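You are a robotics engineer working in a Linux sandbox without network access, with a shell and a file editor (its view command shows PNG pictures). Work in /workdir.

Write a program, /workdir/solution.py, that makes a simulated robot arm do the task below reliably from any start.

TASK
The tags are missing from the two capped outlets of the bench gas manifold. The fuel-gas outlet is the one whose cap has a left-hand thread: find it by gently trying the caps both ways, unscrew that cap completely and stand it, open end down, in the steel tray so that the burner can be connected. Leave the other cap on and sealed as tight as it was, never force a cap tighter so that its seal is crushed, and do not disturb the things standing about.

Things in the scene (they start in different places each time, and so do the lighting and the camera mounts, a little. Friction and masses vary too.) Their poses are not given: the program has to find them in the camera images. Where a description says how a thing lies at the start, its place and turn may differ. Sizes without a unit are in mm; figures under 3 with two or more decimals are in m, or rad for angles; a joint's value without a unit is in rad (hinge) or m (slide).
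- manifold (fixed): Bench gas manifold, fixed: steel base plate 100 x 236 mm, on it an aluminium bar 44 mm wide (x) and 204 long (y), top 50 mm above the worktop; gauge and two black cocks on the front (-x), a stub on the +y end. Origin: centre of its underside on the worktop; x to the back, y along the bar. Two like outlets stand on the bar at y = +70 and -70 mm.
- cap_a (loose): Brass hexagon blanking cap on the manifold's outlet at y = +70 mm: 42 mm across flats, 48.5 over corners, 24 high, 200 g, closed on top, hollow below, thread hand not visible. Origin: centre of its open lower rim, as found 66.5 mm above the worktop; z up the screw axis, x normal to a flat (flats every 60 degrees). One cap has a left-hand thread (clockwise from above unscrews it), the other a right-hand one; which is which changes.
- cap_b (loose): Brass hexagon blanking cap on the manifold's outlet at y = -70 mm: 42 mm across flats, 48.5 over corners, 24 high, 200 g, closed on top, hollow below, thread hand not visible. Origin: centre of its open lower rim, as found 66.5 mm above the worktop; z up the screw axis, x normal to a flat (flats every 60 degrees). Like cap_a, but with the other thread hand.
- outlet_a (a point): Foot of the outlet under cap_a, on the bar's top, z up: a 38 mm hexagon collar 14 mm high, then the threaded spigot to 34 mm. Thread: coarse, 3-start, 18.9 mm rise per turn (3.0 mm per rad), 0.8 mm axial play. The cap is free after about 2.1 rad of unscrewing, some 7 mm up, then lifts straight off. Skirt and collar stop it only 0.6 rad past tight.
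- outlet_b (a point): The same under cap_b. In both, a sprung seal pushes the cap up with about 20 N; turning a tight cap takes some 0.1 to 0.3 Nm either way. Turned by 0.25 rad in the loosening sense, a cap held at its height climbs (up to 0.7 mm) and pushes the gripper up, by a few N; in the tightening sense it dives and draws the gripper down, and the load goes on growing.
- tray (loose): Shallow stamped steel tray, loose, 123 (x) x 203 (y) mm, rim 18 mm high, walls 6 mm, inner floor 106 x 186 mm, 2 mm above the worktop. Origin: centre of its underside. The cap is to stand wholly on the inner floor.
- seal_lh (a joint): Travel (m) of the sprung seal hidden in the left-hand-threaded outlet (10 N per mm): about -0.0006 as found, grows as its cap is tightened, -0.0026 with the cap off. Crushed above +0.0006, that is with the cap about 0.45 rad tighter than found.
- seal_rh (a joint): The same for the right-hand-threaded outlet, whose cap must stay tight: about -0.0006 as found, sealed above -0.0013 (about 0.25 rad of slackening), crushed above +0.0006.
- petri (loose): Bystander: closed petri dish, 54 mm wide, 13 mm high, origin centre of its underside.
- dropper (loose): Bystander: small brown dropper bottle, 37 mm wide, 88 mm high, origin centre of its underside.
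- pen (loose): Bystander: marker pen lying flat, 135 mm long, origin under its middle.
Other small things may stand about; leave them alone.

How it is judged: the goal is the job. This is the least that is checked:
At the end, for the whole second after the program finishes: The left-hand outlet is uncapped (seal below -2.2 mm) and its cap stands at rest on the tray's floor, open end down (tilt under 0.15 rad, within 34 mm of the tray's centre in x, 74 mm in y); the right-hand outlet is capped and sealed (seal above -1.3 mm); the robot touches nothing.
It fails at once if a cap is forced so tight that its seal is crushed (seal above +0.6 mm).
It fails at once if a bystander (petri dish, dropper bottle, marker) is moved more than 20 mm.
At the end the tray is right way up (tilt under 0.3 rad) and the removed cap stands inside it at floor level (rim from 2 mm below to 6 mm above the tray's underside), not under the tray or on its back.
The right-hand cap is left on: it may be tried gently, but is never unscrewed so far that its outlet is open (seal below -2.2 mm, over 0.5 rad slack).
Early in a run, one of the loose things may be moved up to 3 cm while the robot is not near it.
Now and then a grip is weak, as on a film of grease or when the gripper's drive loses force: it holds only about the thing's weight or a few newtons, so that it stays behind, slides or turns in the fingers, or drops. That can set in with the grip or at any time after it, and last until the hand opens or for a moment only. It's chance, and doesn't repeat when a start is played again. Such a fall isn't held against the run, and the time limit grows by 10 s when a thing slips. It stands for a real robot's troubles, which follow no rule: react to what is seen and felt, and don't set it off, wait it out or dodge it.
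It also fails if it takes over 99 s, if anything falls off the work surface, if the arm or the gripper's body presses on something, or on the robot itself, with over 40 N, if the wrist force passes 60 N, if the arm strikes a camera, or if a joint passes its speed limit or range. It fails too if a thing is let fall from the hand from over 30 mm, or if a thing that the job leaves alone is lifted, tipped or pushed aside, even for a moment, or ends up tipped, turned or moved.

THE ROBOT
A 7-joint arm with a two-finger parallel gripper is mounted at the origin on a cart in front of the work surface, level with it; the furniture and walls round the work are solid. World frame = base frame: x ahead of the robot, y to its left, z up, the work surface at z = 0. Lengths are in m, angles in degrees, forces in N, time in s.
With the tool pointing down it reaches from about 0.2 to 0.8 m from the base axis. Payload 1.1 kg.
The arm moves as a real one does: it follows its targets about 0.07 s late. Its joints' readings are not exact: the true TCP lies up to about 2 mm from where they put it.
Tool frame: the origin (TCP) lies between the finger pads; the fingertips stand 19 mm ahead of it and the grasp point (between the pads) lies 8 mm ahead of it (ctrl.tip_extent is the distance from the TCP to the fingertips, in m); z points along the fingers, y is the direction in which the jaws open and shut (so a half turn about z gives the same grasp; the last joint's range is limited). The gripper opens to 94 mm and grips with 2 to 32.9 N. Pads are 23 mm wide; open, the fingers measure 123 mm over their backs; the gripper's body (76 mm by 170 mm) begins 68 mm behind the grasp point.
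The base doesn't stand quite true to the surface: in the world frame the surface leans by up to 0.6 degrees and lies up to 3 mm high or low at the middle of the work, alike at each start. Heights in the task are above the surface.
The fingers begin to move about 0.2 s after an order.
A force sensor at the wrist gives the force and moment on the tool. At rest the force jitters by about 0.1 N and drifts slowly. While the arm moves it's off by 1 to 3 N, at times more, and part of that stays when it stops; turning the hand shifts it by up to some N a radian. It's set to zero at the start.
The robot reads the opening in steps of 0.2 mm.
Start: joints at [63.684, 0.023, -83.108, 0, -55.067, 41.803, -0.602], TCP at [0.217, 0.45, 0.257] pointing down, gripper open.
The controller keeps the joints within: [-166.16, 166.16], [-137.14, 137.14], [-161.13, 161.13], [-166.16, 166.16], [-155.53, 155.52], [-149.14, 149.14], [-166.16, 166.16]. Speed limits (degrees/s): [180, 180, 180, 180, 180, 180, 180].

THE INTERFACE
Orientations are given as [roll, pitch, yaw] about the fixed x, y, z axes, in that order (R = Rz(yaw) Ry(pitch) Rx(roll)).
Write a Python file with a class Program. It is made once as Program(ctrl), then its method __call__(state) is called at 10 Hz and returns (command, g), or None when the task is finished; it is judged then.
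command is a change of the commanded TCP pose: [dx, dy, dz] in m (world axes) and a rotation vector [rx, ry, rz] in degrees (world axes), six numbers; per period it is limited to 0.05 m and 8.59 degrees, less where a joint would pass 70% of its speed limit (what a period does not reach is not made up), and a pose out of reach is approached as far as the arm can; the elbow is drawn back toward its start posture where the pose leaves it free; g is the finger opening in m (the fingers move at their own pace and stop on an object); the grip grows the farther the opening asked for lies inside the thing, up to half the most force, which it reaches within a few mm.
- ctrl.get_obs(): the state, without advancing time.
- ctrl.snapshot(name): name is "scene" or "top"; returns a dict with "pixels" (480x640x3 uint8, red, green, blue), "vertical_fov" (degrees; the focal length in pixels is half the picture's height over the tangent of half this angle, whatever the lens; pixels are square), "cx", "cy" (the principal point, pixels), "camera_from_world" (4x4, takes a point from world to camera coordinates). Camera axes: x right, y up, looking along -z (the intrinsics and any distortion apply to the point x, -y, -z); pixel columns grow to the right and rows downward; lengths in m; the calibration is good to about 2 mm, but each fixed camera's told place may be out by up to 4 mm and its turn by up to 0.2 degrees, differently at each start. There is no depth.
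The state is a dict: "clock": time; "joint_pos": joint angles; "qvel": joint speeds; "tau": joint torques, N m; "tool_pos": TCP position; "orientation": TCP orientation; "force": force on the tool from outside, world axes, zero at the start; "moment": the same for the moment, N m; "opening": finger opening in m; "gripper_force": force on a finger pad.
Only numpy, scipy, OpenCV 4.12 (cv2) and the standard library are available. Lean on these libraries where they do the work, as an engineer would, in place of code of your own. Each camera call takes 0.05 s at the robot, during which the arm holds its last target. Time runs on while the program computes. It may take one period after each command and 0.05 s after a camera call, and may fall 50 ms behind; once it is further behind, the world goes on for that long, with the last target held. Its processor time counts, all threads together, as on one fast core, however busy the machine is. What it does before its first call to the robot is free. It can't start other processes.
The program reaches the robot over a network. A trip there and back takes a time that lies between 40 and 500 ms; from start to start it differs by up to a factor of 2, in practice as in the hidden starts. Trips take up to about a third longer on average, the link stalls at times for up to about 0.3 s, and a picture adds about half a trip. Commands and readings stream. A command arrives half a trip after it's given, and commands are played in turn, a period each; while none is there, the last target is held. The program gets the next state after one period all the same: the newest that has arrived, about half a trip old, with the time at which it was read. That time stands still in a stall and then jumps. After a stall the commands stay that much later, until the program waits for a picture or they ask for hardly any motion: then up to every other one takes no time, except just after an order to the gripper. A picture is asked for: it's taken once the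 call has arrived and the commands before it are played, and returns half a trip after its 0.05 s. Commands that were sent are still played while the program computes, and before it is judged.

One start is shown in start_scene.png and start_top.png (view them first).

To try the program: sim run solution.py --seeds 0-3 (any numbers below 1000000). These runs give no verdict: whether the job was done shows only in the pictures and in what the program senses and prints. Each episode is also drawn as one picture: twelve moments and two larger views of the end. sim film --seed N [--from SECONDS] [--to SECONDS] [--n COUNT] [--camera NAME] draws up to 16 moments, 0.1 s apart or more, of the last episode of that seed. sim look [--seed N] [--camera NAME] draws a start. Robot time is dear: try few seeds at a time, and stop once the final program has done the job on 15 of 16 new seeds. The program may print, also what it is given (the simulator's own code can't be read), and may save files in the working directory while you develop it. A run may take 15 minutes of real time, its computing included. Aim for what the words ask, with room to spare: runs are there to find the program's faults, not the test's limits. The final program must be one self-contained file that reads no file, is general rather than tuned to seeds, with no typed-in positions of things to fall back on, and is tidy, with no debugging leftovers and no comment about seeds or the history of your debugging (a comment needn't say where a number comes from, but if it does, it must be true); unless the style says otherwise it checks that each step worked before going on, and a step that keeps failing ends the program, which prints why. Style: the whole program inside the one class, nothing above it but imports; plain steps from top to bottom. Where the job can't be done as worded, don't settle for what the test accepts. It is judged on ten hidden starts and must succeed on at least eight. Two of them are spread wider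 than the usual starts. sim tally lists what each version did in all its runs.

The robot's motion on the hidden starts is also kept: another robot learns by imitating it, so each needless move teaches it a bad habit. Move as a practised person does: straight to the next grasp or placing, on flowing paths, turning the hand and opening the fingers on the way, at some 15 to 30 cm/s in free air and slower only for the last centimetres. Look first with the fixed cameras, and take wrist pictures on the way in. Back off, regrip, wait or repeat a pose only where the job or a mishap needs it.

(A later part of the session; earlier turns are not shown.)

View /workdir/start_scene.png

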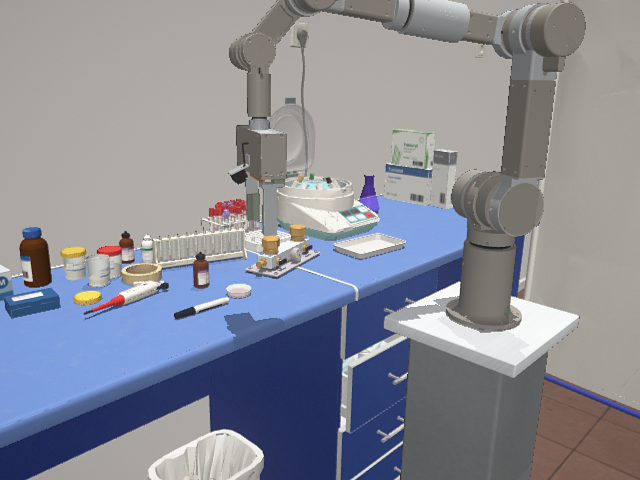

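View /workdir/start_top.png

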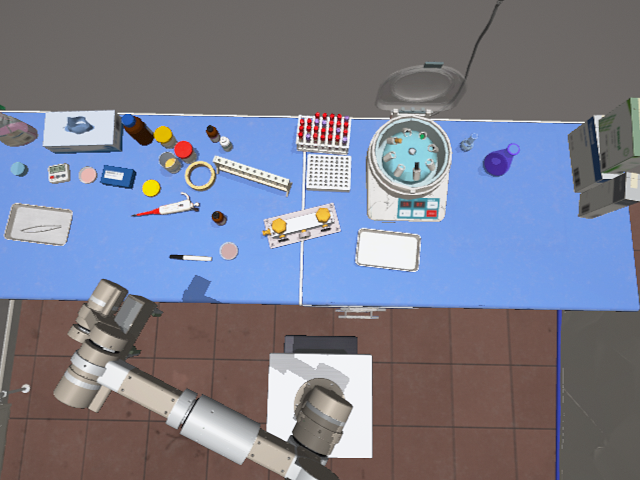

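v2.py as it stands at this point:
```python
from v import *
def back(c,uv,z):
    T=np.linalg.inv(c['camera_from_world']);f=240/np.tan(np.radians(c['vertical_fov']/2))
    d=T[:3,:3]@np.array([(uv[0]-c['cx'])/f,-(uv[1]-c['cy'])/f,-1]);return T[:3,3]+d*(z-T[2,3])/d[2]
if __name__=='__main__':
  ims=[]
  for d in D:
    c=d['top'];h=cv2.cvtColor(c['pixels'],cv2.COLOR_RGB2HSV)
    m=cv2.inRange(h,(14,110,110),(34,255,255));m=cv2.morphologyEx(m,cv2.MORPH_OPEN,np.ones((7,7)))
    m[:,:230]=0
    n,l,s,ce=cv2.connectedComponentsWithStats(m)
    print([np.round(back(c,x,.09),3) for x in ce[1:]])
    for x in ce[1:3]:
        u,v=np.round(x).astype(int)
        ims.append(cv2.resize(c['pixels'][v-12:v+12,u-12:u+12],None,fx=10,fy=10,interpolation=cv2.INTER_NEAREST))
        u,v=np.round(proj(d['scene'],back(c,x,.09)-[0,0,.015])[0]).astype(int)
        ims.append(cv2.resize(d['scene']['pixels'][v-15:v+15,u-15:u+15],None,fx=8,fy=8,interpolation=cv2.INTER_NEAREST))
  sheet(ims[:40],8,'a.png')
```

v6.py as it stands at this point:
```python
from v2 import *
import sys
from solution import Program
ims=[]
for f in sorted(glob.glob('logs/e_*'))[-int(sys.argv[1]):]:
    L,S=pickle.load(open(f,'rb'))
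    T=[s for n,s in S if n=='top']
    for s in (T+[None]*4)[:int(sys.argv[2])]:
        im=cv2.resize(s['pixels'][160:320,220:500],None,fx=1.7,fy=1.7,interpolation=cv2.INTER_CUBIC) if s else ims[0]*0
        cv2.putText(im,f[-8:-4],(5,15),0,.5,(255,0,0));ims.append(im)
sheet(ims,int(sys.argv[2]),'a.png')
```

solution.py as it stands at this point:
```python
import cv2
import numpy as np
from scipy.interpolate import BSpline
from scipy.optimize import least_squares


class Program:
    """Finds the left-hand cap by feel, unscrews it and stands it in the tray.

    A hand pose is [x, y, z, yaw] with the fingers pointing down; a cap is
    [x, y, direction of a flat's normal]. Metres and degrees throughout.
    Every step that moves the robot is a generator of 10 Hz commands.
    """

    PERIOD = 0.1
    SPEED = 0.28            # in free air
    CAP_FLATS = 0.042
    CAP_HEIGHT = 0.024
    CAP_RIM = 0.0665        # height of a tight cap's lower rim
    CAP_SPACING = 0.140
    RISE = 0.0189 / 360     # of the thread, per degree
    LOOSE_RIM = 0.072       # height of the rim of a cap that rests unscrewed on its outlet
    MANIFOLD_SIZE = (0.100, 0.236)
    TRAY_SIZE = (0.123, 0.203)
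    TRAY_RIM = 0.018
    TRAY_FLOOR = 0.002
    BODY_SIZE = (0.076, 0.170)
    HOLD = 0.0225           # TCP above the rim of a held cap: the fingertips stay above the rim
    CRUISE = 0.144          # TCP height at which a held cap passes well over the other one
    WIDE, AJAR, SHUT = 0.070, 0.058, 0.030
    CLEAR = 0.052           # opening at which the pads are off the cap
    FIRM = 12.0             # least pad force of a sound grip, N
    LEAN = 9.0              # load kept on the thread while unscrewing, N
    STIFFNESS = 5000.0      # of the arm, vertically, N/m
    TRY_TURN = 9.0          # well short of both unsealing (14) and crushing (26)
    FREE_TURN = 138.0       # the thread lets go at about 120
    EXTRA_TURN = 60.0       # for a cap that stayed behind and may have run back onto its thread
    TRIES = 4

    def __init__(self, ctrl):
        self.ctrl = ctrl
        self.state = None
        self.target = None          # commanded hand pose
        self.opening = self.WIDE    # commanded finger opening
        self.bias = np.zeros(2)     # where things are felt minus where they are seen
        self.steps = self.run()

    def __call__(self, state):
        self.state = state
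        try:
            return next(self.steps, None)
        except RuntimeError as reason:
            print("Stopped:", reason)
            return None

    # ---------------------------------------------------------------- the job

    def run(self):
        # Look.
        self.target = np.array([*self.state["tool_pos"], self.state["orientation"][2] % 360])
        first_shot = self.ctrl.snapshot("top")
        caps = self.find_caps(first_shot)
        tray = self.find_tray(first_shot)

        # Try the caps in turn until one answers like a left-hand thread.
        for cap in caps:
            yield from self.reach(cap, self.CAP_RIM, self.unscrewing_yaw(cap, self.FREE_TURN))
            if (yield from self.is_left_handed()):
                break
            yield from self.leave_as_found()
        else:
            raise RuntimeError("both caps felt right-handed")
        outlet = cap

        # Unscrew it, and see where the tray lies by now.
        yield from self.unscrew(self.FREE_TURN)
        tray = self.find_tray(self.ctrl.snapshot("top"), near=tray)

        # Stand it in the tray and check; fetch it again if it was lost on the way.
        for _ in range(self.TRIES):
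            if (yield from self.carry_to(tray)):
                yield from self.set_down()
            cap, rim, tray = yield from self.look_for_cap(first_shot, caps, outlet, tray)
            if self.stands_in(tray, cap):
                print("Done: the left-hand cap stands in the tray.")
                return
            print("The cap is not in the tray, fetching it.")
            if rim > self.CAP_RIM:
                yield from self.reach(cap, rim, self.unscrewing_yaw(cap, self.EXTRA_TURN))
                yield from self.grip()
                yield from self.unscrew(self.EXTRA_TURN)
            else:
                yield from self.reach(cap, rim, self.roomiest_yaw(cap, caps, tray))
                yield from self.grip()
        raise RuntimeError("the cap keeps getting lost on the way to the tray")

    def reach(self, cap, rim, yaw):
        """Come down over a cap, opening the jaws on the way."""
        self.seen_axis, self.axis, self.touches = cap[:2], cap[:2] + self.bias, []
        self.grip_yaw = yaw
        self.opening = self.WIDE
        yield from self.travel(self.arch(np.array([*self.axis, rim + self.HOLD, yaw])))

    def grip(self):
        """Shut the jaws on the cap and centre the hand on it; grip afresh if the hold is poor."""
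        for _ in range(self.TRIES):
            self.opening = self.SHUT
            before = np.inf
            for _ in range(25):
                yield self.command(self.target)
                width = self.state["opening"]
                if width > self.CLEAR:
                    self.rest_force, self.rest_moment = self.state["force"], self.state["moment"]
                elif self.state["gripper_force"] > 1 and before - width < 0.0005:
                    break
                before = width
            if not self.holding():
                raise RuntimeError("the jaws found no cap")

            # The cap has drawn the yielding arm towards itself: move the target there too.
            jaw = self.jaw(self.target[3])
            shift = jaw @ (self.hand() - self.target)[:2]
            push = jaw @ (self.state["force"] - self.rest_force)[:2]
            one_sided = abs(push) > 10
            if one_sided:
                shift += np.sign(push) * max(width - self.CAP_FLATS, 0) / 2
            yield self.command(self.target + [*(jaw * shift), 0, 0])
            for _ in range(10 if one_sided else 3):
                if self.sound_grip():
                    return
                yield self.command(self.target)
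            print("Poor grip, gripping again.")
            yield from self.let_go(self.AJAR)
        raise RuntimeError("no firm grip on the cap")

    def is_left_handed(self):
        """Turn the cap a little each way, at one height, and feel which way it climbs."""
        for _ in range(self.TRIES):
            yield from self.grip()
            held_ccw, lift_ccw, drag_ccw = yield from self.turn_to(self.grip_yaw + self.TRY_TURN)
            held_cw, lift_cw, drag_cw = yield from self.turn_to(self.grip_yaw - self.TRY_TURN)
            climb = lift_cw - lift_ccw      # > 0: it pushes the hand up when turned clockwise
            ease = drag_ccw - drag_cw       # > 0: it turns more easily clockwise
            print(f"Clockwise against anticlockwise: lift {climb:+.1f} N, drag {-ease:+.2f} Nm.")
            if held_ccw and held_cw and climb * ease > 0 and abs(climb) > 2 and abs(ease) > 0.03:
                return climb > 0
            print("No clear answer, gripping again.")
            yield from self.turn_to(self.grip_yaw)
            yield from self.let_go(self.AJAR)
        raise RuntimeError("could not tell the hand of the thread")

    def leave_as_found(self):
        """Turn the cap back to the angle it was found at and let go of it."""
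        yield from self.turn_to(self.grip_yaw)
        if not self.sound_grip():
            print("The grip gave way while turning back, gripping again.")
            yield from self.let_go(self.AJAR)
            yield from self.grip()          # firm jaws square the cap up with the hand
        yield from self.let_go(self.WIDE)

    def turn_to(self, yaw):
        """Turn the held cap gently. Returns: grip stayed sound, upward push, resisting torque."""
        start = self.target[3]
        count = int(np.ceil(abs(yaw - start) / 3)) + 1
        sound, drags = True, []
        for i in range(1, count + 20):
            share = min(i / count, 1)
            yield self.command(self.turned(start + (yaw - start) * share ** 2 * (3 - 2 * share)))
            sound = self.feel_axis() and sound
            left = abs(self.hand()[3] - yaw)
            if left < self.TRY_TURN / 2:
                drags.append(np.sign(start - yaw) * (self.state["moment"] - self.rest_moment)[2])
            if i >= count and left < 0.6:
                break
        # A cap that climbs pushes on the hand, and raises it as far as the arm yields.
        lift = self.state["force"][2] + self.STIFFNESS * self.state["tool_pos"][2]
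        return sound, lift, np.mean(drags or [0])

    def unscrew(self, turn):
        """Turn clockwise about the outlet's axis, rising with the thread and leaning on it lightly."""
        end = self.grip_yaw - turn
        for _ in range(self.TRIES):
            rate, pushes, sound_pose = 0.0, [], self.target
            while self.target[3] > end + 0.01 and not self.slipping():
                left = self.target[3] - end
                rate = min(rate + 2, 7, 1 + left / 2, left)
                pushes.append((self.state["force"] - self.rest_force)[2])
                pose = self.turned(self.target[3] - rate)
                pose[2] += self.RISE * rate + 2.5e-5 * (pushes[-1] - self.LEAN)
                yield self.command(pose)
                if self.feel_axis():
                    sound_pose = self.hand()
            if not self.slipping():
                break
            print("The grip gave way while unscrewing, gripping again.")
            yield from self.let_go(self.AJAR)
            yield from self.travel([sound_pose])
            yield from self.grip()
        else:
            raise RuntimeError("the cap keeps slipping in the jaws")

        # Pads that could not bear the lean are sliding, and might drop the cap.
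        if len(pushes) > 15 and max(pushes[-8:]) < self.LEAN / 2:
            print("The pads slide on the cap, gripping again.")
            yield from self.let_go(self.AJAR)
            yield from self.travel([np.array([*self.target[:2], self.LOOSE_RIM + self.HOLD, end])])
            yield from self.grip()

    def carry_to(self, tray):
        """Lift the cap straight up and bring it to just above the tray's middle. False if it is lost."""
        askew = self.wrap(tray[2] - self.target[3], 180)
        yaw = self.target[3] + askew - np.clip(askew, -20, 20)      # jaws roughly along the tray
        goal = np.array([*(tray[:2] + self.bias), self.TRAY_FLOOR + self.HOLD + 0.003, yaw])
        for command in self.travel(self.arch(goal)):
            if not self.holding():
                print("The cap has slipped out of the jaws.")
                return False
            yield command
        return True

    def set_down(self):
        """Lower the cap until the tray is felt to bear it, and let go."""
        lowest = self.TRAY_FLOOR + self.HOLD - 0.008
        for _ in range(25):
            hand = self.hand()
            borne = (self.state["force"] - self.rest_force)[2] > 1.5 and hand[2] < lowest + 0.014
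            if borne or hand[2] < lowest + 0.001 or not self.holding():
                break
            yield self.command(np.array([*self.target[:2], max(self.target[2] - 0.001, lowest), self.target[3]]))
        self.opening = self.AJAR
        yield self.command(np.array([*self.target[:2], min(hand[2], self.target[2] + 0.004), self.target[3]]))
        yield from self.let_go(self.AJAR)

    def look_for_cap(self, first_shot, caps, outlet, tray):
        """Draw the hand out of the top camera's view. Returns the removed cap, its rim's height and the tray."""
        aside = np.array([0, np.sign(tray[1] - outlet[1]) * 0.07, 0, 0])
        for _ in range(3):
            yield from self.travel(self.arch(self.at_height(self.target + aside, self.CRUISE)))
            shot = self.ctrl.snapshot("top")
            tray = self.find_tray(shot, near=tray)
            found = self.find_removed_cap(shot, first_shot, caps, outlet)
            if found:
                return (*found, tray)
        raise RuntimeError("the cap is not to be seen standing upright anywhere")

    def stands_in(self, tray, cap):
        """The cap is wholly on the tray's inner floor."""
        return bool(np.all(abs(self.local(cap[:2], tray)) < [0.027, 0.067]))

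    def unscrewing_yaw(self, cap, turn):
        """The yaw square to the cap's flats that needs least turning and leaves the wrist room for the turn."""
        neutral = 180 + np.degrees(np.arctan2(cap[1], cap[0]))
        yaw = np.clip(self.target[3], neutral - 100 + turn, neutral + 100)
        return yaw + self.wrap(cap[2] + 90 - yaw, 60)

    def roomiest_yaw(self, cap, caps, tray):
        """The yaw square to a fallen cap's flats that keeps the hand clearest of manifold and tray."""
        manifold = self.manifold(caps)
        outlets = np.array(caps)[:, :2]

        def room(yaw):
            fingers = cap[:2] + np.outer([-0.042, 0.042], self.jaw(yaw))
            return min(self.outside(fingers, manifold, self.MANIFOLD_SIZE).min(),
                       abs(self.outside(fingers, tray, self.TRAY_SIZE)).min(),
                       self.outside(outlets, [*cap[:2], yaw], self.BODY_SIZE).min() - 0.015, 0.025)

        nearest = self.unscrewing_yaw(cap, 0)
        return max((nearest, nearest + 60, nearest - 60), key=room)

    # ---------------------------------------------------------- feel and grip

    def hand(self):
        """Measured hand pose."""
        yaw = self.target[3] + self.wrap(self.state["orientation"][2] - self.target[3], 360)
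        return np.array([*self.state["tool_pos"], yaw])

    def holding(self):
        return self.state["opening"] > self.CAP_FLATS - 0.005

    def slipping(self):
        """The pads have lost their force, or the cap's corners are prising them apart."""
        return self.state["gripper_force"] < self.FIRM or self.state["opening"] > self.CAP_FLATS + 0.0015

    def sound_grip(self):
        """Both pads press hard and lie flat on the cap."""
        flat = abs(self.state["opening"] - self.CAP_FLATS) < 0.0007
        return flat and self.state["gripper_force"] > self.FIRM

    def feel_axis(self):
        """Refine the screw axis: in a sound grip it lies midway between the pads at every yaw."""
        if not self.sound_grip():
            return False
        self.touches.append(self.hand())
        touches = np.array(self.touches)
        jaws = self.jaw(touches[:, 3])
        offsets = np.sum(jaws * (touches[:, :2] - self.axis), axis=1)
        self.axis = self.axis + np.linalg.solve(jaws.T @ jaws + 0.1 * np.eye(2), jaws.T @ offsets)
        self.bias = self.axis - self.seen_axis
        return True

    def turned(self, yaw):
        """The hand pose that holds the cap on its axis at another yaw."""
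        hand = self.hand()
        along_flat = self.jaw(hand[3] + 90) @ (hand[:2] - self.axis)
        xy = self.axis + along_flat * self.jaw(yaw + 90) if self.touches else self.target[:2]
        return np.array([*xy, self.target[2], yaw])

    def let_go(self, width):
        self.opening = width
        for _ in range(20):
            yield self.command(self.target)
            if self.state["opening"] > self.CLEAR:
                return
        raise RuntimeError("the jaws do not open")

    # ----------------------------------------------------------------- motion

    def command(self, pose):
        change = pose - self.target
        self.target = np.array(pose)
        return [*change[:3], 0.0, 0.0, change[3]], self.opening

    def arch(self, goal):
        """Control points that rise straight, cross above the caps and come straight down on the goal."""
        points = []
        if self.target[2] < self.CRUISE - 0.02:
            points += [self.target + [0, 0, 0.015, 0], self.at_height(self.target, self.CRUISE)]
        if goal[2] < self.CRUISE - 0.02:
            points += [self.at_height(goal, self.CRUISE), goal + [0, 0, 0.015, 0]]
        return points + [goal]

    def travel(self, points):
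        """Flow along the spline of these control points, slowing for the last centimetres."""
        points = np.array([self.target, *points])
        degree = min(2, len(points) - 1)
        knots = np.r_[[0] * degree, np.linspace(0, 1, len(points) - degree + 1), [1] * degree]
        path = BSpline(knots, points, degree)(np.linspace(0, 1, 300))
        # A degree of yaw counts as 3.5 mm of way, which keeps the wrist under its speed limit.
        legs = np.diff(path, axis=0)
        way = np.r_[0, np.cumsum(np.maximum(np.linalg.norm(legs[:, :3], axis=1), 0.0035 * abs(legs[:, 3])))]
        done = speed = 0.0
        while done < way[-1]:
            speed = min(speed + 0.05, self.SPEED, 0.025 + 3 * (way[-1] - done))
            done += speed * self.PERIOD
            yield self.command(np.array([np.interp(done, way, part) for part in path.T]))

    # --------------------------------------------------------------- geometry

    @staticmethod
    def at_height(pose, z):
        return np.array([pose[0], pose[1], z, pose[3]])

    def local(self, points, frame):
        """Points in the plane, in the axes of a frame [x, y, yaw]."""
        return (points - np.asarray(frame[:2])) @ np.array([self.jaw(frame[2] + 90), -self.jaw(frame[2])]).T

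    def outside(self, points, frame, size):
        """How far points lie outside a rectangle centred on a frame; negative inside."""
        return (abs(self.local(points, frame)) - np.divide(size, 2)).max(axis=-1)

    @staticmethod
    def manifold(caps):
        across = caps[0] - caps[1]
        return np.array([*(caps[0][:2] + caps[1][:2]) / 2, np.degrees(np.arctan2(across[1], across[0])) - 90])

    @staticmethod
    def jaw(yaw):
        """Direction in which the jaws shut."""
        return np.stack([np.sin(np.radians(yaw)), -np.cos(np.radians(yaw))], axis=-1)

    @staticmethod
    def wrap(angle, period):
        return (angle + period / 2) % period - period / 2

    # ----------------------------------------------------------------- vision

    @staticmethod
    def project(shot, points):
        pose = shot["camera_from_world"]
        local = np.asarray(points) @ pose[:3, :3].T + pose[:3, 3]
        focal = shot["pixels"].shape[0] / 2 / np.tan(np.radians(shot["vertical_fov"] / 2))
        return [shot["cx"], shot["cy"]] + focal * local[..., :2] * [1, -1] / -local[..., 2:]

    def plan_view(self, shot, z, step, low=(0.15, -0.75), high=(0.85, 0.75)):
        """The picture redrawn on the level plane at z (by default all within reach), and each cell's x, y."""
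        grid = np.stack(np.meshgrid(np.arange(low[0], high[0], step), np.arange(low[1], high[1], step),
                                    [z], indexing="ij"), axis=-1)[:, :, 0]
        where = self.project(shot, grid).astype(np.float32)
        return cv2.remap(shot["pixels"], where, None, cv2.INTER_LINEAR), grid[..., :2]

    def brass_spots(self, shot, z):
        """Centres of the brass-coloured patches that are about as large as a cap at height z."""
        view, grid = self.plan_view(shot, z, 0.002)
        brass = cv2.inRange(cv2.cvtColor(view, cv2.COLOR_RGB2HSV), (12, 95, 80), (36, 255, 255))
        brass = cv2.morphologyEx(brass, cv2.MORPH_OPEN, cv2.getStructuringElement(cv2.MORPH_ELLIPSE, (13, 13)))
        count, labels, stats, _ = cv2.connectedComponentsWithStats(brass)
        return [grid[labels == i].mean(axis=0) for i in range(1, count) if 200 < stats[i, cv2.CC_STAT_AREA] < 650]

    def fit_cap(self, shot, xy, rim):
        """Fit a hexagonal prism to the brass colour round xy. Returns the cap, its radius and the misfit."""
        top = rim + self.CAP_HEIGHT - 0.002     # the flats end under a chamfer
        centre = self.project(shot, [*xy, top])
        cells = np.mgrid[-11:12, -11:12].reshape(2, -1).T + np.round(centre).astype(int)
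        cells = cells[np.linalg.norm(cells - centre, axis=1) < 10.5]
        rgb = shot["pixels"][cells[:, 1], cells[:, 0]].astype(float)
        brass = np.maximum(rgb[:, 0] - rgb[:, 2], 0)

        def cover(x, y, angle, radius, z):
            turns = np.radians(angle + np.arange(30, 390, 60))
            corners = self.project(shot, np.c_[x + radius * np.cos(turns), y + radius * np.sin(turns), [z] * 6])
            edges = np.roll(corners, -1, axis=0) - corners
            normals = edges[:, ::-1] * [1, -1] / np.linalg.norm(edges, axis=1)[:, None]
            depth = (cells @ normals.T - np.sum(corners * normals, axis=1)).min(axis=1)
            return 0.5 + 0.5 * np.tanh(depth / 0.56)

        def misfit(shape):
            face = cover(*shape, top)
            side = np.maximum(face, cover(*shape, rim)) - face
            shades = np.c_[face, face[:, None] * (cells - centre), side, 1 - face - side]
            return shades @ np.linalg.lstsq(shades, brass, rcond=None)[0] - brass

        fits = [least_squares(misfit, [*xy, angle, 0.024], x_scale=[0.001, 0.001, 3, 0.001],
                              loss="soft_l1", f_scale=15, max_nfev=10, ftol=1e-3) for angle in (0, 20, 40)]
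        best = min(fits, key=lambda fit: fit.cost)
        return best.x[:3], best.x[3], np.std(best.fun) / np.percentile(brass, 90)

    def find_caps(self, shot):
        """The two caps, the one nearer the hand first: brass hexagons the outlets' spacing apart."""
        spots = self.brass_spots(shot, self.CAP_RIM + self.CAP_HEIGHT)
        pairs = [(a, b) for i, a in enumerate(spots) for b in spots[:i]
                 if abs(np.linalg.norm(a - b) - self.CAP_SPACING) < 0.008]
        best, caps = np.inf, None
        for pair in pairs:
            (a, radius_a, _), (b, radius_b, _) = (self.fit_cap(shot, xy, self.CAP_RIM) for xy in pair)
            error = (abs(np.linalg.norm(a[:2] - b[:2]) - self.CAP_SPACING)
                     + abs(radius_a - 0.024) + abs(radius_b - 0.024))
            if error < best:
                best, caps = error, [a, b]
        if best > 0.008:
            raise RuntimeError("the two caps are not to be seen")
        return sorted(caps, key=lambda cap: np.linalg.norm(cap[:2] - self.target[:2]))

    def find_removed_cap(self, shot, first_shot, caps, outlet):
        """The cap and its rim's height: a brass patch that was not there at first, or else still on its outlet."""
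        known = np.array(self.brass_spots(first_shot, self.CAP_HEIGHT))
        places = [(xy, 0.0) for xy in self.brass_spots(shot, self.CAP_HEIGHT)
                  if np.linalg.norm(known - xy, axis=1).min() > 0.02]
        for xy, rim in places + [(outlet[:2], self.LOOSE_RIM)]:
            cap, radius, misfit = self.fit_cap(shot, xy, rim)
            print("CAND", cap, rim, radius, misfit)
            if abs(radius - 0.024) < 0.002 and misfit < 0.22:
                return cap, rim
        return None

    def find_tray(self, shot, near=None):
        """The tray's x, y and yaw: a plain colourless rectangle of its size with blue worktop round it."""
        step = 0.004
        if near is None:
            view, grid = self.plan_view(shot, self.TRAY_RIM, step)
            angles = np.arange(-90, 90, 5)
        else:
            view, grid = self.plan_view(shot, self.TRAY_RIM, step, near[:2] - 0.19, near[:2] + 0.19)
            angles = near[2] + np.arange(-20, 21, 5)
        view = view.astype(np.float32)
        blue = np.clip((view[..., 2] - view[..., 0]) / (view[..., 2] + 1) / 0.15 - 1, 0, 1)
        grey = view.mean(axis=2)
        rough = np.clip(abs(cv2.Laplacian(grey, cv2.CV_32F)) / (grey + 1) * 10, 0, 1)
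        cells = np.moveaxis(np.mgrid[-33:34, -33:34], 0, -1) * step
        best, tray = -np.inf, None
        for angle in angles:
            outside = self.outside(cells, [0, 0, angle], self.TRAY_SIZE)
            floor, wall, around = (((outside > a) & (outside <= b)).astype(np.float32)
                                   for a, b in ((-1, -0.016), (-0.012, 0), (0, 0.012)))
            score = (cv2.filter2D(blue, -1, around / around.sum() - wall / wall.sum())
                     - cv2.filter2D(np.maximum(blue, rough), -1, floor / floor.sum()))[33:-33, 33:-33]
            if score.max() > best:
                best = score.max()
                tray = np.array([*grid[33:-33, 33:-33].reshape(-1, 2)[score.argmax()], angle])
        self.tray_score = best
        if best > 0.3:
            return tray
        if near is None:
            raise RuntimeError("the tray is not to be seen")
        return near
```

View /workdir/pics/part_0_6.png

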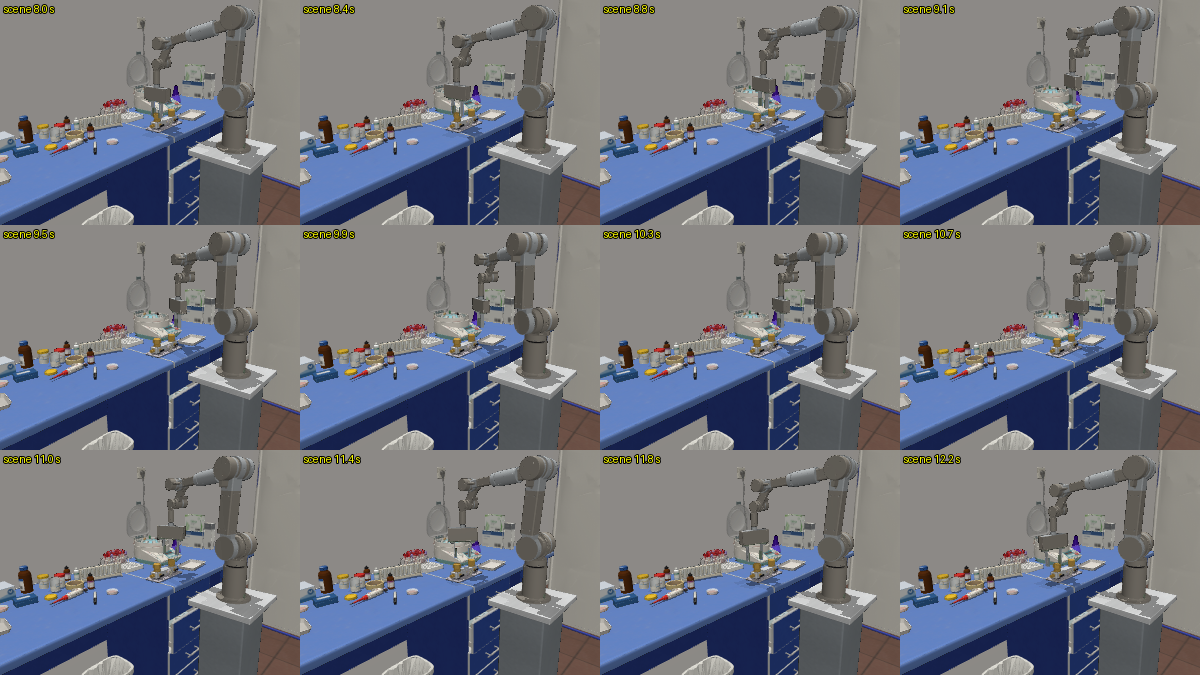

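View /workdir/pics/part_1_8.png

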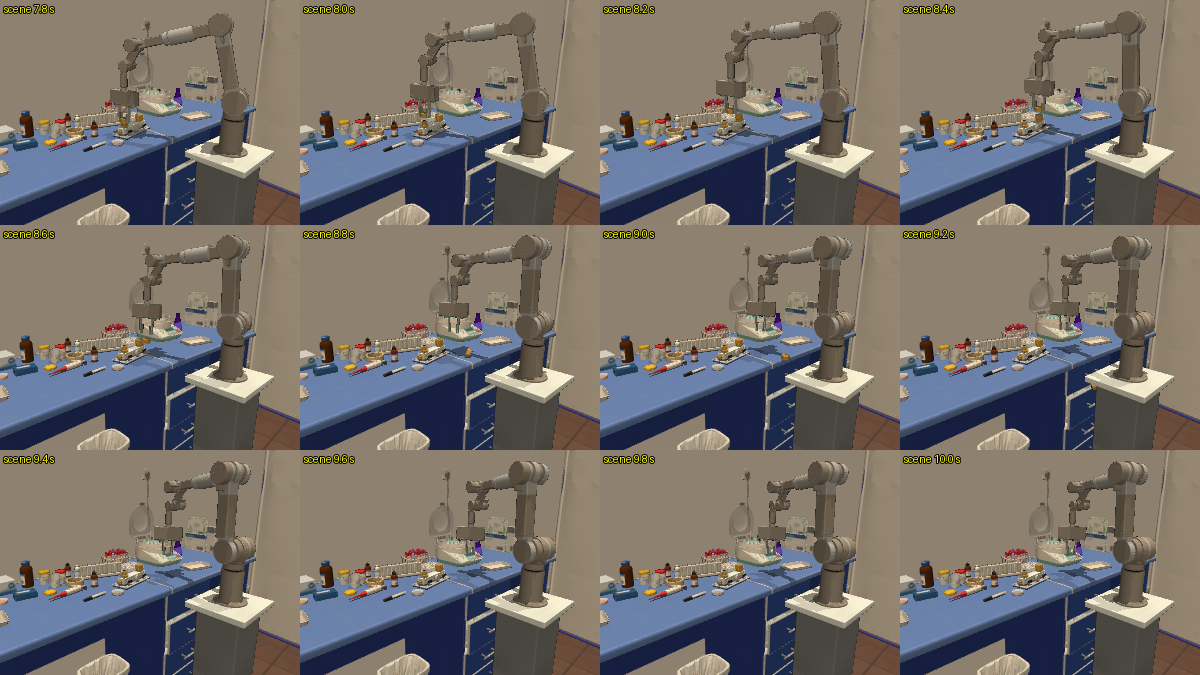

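```bash
cd /workdir; cat > v7.py <<'E'
from v2 import *
from solution import Program
P=Program(None);P.target=np.array([.2,.45,.25,244]);ims=[]
for f in sorted(glob.glob('logs/e_*'))[2:]:
    L,S=pickle.load(open(f,'rb'));T=[s for n,s in S if n=='top']
    for xy in P.brass_spots(T[-1],.024):
        if xy[1]<-.2:
            u,v=np.round(proj(T[-1],[*xy,.024])[0]).astype(int)
            k,r,m=P.fit_cap(T[-1],xy,0)
            g=np.stack(np.mgrid[-.017:.0171:.001,-.017:.0171:.001],-1);g=g[np.linalg.norm(g,axis=-1)<.017]
            c=cv2.remap(T[-1]['pixels'],proj(T[-1],np.c_[g+k[:2],np.full(len(g),.024)])[None].astype(np.float32),None,1)[0,:,0].astype(float)
            print(f[-8:-4],r,m,np.percentile(c,[2,10,50,90]))
            ims.append(cv2.resize(T[-1]['pixels'][v-12:v+12,u-12:u+12],None,fx=10,fy=10,interpolation=0))
sheet(ims,7,'a.png')
E
python3 v7.py
```

View /workdir/a.png

```text
8314 0.0232200710152961 0.031096624604520264 [203.84 211.   219.   221.  ]
8413 0.023219109898911024 0.040869350629770956 [176. 179. 183. 189.]
9942 0.023490517745855307 0.10066035866206034 [124. 147. 154. 200.]
9952 0.023573017863938686 0.05594876934592022 [208.84 223.2  232.   239.  ]
2481 0.024172200361742276 0.12107854966061828 [ 81.  87. 113. 223.]
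```

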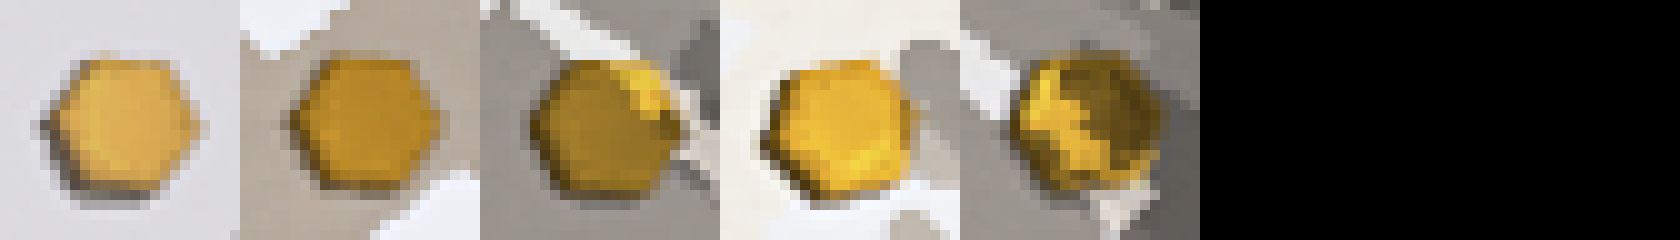

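```bash
cd /workdir; python3 - <<'E'
s=open('solution.py').read()
def rep(a,b):
    global s
    assert s.count(a)==1,a
    s=s.replace(a,b)
def between(a,b,t):
    global s
    i=s.index(a);j=s.index(b,i);s=s[:i]+t+s[j:]
between('        for _ in range(self.TRIES):\n            if (yield from self.carry_to','    def reach(','''        for _ in range(self.TRIES):
            held = yield from self.carry_to(tray)
            if held:
                held = yield from self.set_down()
            shot, cap, rim = yield from self.look_for_cap(first_shot, caps, outlet, tray)
            if not held and self.looks_hollow(shot, cap, rim):
                raise RuntimeError("the cap fell and no longer stands open end down")
            tray = self.find_tray(shot, near=tray)
            if self.stands_in(tray, cap):
                print("Done: the left-hand cap stands in the tray.")
                return
            print("The cap is not in the tray, fetching it.")
            if rim == self.LOOSE_RIM:
                yield from self.reach(cap, rim, self.unscrewing_yaw(cap, self.EXTRA_TURN))
                yield from self.grip()
                yield from self.unscrew(self.EXTRA_TURN)
            else:
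                yield from self.reach(cap, rim, self.roomiest_yaw(cap, rim, caps, tray))
                yield from self.grip()
        raise RuntimeError("the cap keeps getting lost on the way to the tray")

''')
between('            self.opening = self.SHUT\n','            if not self.holding():\n                raise','''            opened, self.opening = self.opening, self.SHUT
            for _ in range(30):
                before = self.state
                yield self.command(self.target)
                width = self.state["opening"]
                if width > opened - 0.003:
                    self.rest_force, self.rest_moment = self.state["force"], self.state["moment"]
                elif self.state["clock"] > before["clock"] + 0.05 and abs(before["opening"] - width) < 0.0005:
                    break
''')
rep('''            for _ in range(10 if one_sided else 3):
                if self.sound_grip():
                    return
                yield self.command(self.target)
''','''            deadline = self.state["clock"] + (1.0 if one_sided else 0.2)
            while not self.sound_grip() and self.state["clock"] < deadline:
                yield self.command(self.target)
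            if self.sound_grip():
                return
''')
rep('2.5e-5 * (pushes[-1] - self.LEAN)','self.GIVE * (pushes[-1] - self.LEAN)')
between('        askew = ','    def stands_in','''        along = 180 + self.wrap(tray[2], 180)
        yaw = np.clip(self.target[3], along - 25, along + 25)       # jaws roughly along the tray
        goal = np.array([*(tray[:2] + self.bias), self.TRAY_FLOOR + self.HOLD + 0.002, yaw])
        for command in self.travel(self.arch(goal)):
            yield command
            if not self.holding():
                print("The cap has slipped out of the jaws.")
                return False
        return True

    def set_down(self):
        """Lower the cap until the tray is felt to bear it, and let go. False if it was lost before."""
        expected = self.TRAY_FLOOR + self.HOLD
        lowest = expected - 0.008
        for _ in range(30):
            z = self.hand()[2]
            borne = (self.state["force"] - self.rest_force)[2] > 1.5 and z < expected + 0.006
            if borne or z < lowest + 0.001 or not self.holding():
                break
            yield self.command(self.at_height(self.target, max(self.target[2] - 0.0007, lowest)))
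        held = self.holding()
        self.opening = self.AJAR
        yield self.command(self.at_height(self.target, min(z, self.target[2] + 0.004)))
        yield from self.let_go(self.AJAR)
        return held

    def look_for_cap(self, first_shot, caps, outlet, tray):
        """Draw the hand out of the top camera's view. Returns the picture, the removed cap and its rim's height."""
        aside = np.array([0, np.sign(tray[1] - outlet[1]) * 0.07, 0, 0])
        for _ in range(3):
            yield from self.travel(self.arch(self.at_height(self.target + aside, self.CRUISE)))
            shot = self.ctrl.snapshot("top")
            found = self.find_removed_cap(shot, first_shot, caps, outlet)
            if found:
                return (shot, *found)
        raise RuntimeError("the removed cap is nowhere to be seen standing on end")

''')
between('    def roomiest_yaw','    # ---------------------------------------------------------- feel','''    def roomiest_yaw(self, cap, rim, caps, tray):
        """The yaw square to a fallen cap's flats that keeps the hand clearest of manifold and tray."""
        outlets = np.array(caps)[:, :2]

        def room(yaw):
            fingers = cap[:2] + self.bias + np.outer([-1, 1], self.jaw(yaw)) * (self.WIDE / 2 + 0.007)
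            gaps = [np.linalg.norm(fingers[:, None] - outlets, axis=-1).min() - 0.025]
            if rim < self.BAR_TOP:
                gaps += [self.outside(fingers, self.manifold(caps), self.MANIFOLD_SIZE).min(),
                         abs(self.outside(fingers, tray, self.TRAY_SIZE)).min(),
                         self.outside(outlets, [*cap[:2], yaw], self.BODY_SIZE).min() - 0.015]
            return min(*gaps, 0.025)

        nearest = self.unscrewing_yaw(cap, 0)
        inward = 60 * np.sign(180 - nearest + np.degrees(np.arctan2(cap[1], cap[0])))
        yaw = max((nearest, nearest + inward, nearest + 2 * inward), key=room)
        if room(yaw) < 0.012:
            raise RuntimeError("there is no room for the fingers round the fallen cap")
        return yaw

''')
rep("fingers = cap[:2] + self.bias + np.outer","fingers = cap[:2] + np.outer")
between('    def find_removed_cap','    def find_tray','''    def find_removed_cap(self, shot, first_shot, caps, outlet):
        """The cap and its rim's height: a brass patch that was not there at first, or else still on its outlet."""
        def new_spots(rim):
            known = np.array(self.brass_spots(first_shot, rim + self.CAP_HEIGHT))
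            return [xy for xy in self.brass_spots(shot, rim + self.CAP_HEIGHT)
                    if np.linalg.norm(known - xy, axis=1).min() > 0.02]

        places = [(xy, self.BAR_TOP) for xy in new_spots(self.BAR_TOP)
                  if self.outside(xy, self.manifold(caps), self.BAR_SIZE) < 0.012]
        places = places or [(xy, self.TRAY_FLOOR) for xy in new_spots(self.TRAY_FLOOR)]
        if not self.looks_hollow(shot, outlet, self.LOOSE_RIM):
            places.append((outlet[:2], self.LOOSE_RIM))
        for xy, rim in places:
            cap, radius, misfit = self.fit_cap(shot, xy, rim)
            if abs(radius - self.CAP_RADIUS) < 0.002 and misfit < 0.22:
                return cap, rim
        return None

    def looks_hollow(self, shot, cap, rim):
        """A cap's closed top is evenly lit; its open end, like a bare outlet, shows a dark bore."""
        view, grid = self.plan_view(shot, rim + self.CAP_HEIGHT, 0.001, cap[:2] - 0.02, cap[:2] + 0.02)
        dark, light = np.percentile(view[np.linalg.norm(grid - cap[:2], axis=-1) < 0.016, 0], [10, 90])
        return dark < 0.55 * light

''')
rep("        self.tray_score = best\n","")
rep("[*xy, angle, 0.024]","[*xy, angle, self.CAP_RADIUS]")
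rep("abs(radius_a - 0.024) + abs(radius_b - 0.024)","abs(radius_a - self.CAP_RADIUS) + abs(radius_b - self.CAP_RADIUS)")
rep("    CAP_HEIGHT =","    CAP_RADIUS = 0.024      # to a corner\n    CAP_HEIGHT =")
rep("    TRAY_SIZE =","    BAR_SIZE = (0.044, 0.204)\n    BAR_TOP = 0.050\n    TRAY_SIZE =")
rep("CRUISE = 0.144","CRUISE = 0.138")
rep("0.070, 0.058, 0.030","0.076, 0.058, 0.030")
rep("    STIFFNESS","    GIVE = 3.5e-5           # how far the hand yields to any excess, m per N and period\n    STIFFNESS")
rep("        self.steps = self.run()",'''        self.seen_axis = None       # the present cap's axis as seen ...
        self.axis = None            # ... and as felt
        self.touches = []           # hand poses in a sound grip on it
        self.grip_yaw = None        # the hand's yaw on the cap as found
        self.rest_force = None      # wrist readings just before the jaws shut
        self.rest_moment = None
        self.steps = self.run()''')
rep("        top = rim + self.CAP_HEIGHT - 0.002     # the flats end under a chamfer","        top = rim + self.CAP_HEIGHT - 0.002     # the corners are taken to end just under the top")
open('solution.py','w').write(s)

w=open('wrap.txt').read()
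w=w.replace("            pickle.dump((s.log,s.ctrl.shots),open(fn,'wb'))","            pickle.dump((s.log,s.ctrl.shots),open(fn,'wb'))")
open('wrap.txt','w').write(w)
E
cat > inj.txt <<'E'

Log = Program
import os
class Program(Log):
    """dev only: fault injection"""
    n=0
    def __init__(s,c):
        super().__init__(c)
        for k in range(99):
            try: os.mkdir('/workdir/ticket/%d'%k); break
            except FileExistsError: pass
        s.f=WHEN[k%len(WHEN)]; print('inject',s.f)
        if s.f[0]=='bias': s.bias=np.array(s.f[1])
        if s.f[0]=='lean': s.LEAN=60; s.GIVE=0
    def __call__(s, st):
        r=super().__call__(st)
        if r is not None and s.log[-1]['tag'].startswith(s.f[0]):
            s.n+=1
            if s.f[1]<=s.n<s.f[1]+s.f[2] and r[1]<.04: return r[0],s.f[3]
        return r
E
python3 - <<'E'
import pickle,glob,numpy as np
from solution import Program
P=Program(None);P.target=np.array([.2,.45,.25,244])
for f in sorted(glob.glob('logs/e_*'))[2:]:
    L,S=pickle.load(open(f,'rb'));T=[s for n,s in S if n=='top'];caps=P.find_caps(T[0])
    print([P.looks_hollow(T[0],c,.072) for c in caps],[P.looks_hollow(T[-1],c,.072) for c in caps])
E
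rm -rf ticket/*; (cat solution.py wrap.txt; echo "WHEN=[('carry',1,4,.048),('carry',5,2,.048),('unscrew',6,8,.0425),('lean',0)]"; cat inj.txt) > devi.py; sim run devi.py --seeds 9-12; python3 v6.py 4 4
```

View /workdir/a.png

```text
[np.False_, np.False_] [np.False_, np.True_]
[np.False_, np.False_] [np.False_, np.True_]
[np.False_, np.False_] [np.False_, np.True_]
[np.False_, np.False_] [np.False_, np.True_]
[np.False_, np.False_] [np.True_, np.False_]
[np.False_, np.False_] [np.True_, np.False_]
[np.False_, np.False_] [np.False_, np.True_]
[np.False_, np.False_] [np.False_, np.True_]
[np.False_, np.False_] [np.False_, np.True_]
[np.False_, np.False_] [np.True_, np.False_]
seed 9: ran (14.91 s, 0.21 s of it while the program computed)
  peaks (forces smoothed over 0.04 s; joint_speed as a share of its limit): {'wrist_N': 23.28, 'joint_speed': 0.45}
  printed:
    inject ('lean', 0)
    tray 0.0 [ 0.494 -0.274 10.   ]
    Clockwise against anticlockwise: lift +5.1 N, drag -0.06 Nm.
    The pads slide on the cap, gripping again.
    Poor grip, gripping again.
    Poor grip, gripping again.
    Poor grip, gripping again.
    Poor grip, gripping again.
    Stopped: no firm grip on the cap
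    /workdir/logs/e_179921804579.pkl bias [-2.66606814 -0.08393564]
seed 10: ran (24.92 s, 0.34 s of it while the program computed)
  peaks (forces smoothed over 0.04 s; joint_speed as a share of its limit): {'wrist_N': 22.9, 'joint_speed': 0.53}
  printed:
    inject ('carry', 1, 4, 0.048)
    tray 0.0 [ 0.502 -0.394  0.   ]
    Clockwise against anticlockwise: lift -7.1 N, drag +0.12 Nm.
    Clockwise against anticlockwise: lift +10.7 N, drag -0.13 Nm.
    tray 12.7833 [ 0.508 -0.416  0.   ]
    The cap has slipped out of the jaws.
    tray 14.9 [ 0.508 -0.416  0.   ]
    The cap is not in the tray, fetching it.
    tray 23.3 [ 0.508 -0.416  0.   ]
    Done: the left-hand cap stands in the tray.
    /workdir/logs/e_179921808247.pkl bias [ 4.25859523 -2.29777883]
seed 11: ran (18.82 s, 0.26 s of it while the program computed)
  peaks (forces smoothed over 0.04 s; joint_speed as a share of its limit): {'wrist_N': 18.84, 'joint_speed': 0.44}
  printed:
    inject ('carry', 5, 2, 0.048)
    tray 0.0 [ 0.494 -0.35  -5.   ]
    Clockwise against anticlockwise: lift +10.2 N, drag -0.15 Nm.
    tray 7.425 [ 0.484 -0.328 -5.   ]
    The cap has slipped out of the jaws.
    tray 9.6333 [ 0.484 -0.328 -5.   ]
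    The cap is not in the tray, fetching it.
    tray 17.1167 [ 0.486 -0.326 -5.   ]
    Done: the left-hand cap stands in the tray.
    /workdir/logs/e_179921806619.pkl bias [5.32469875 2.09899885]
seed 12: ran (19.57 s, 0.23 s of it while the program computed)
  peaks (forces smoothed over 0.04 s; joint_speed as a share of its limit): {'wrist_N': 17.23, 'joint_speed': 0.46}
  printed:
    inject ('unscrew', 6, 8, 0.0425)
    tray 0.0 [  0.478  -0.342 -15.   ]
    Clockwise against anticlockwise: lift -8.0 N, drag +0.08 Nm.
    Clockwise against anticlockwise: lift +11.4 N, drag -0.13 Nm.
    The grip gave way while unscrewing, gripping again.
    Poor grip, gripping again.
    Poor grip, gripping again.
    Poor grip, gripping again.
    Poor grip, gripping again.
    Stopped: no firm grip on the cap
    /workdir/logs/e_179921804954.pkl bias [ 1.87351531 -0.68656125]
seed 9 drawn, picture: /workdir/pics/film_34_9.png
seed 10 drawn, picture: /workdir/pics/film_34_10.png
seed 11 drawn, picture: /workdir/pics/film_34_11.png
seed 12 drawn, picture: /workdir/pics/film_34_12.png
4 run
```

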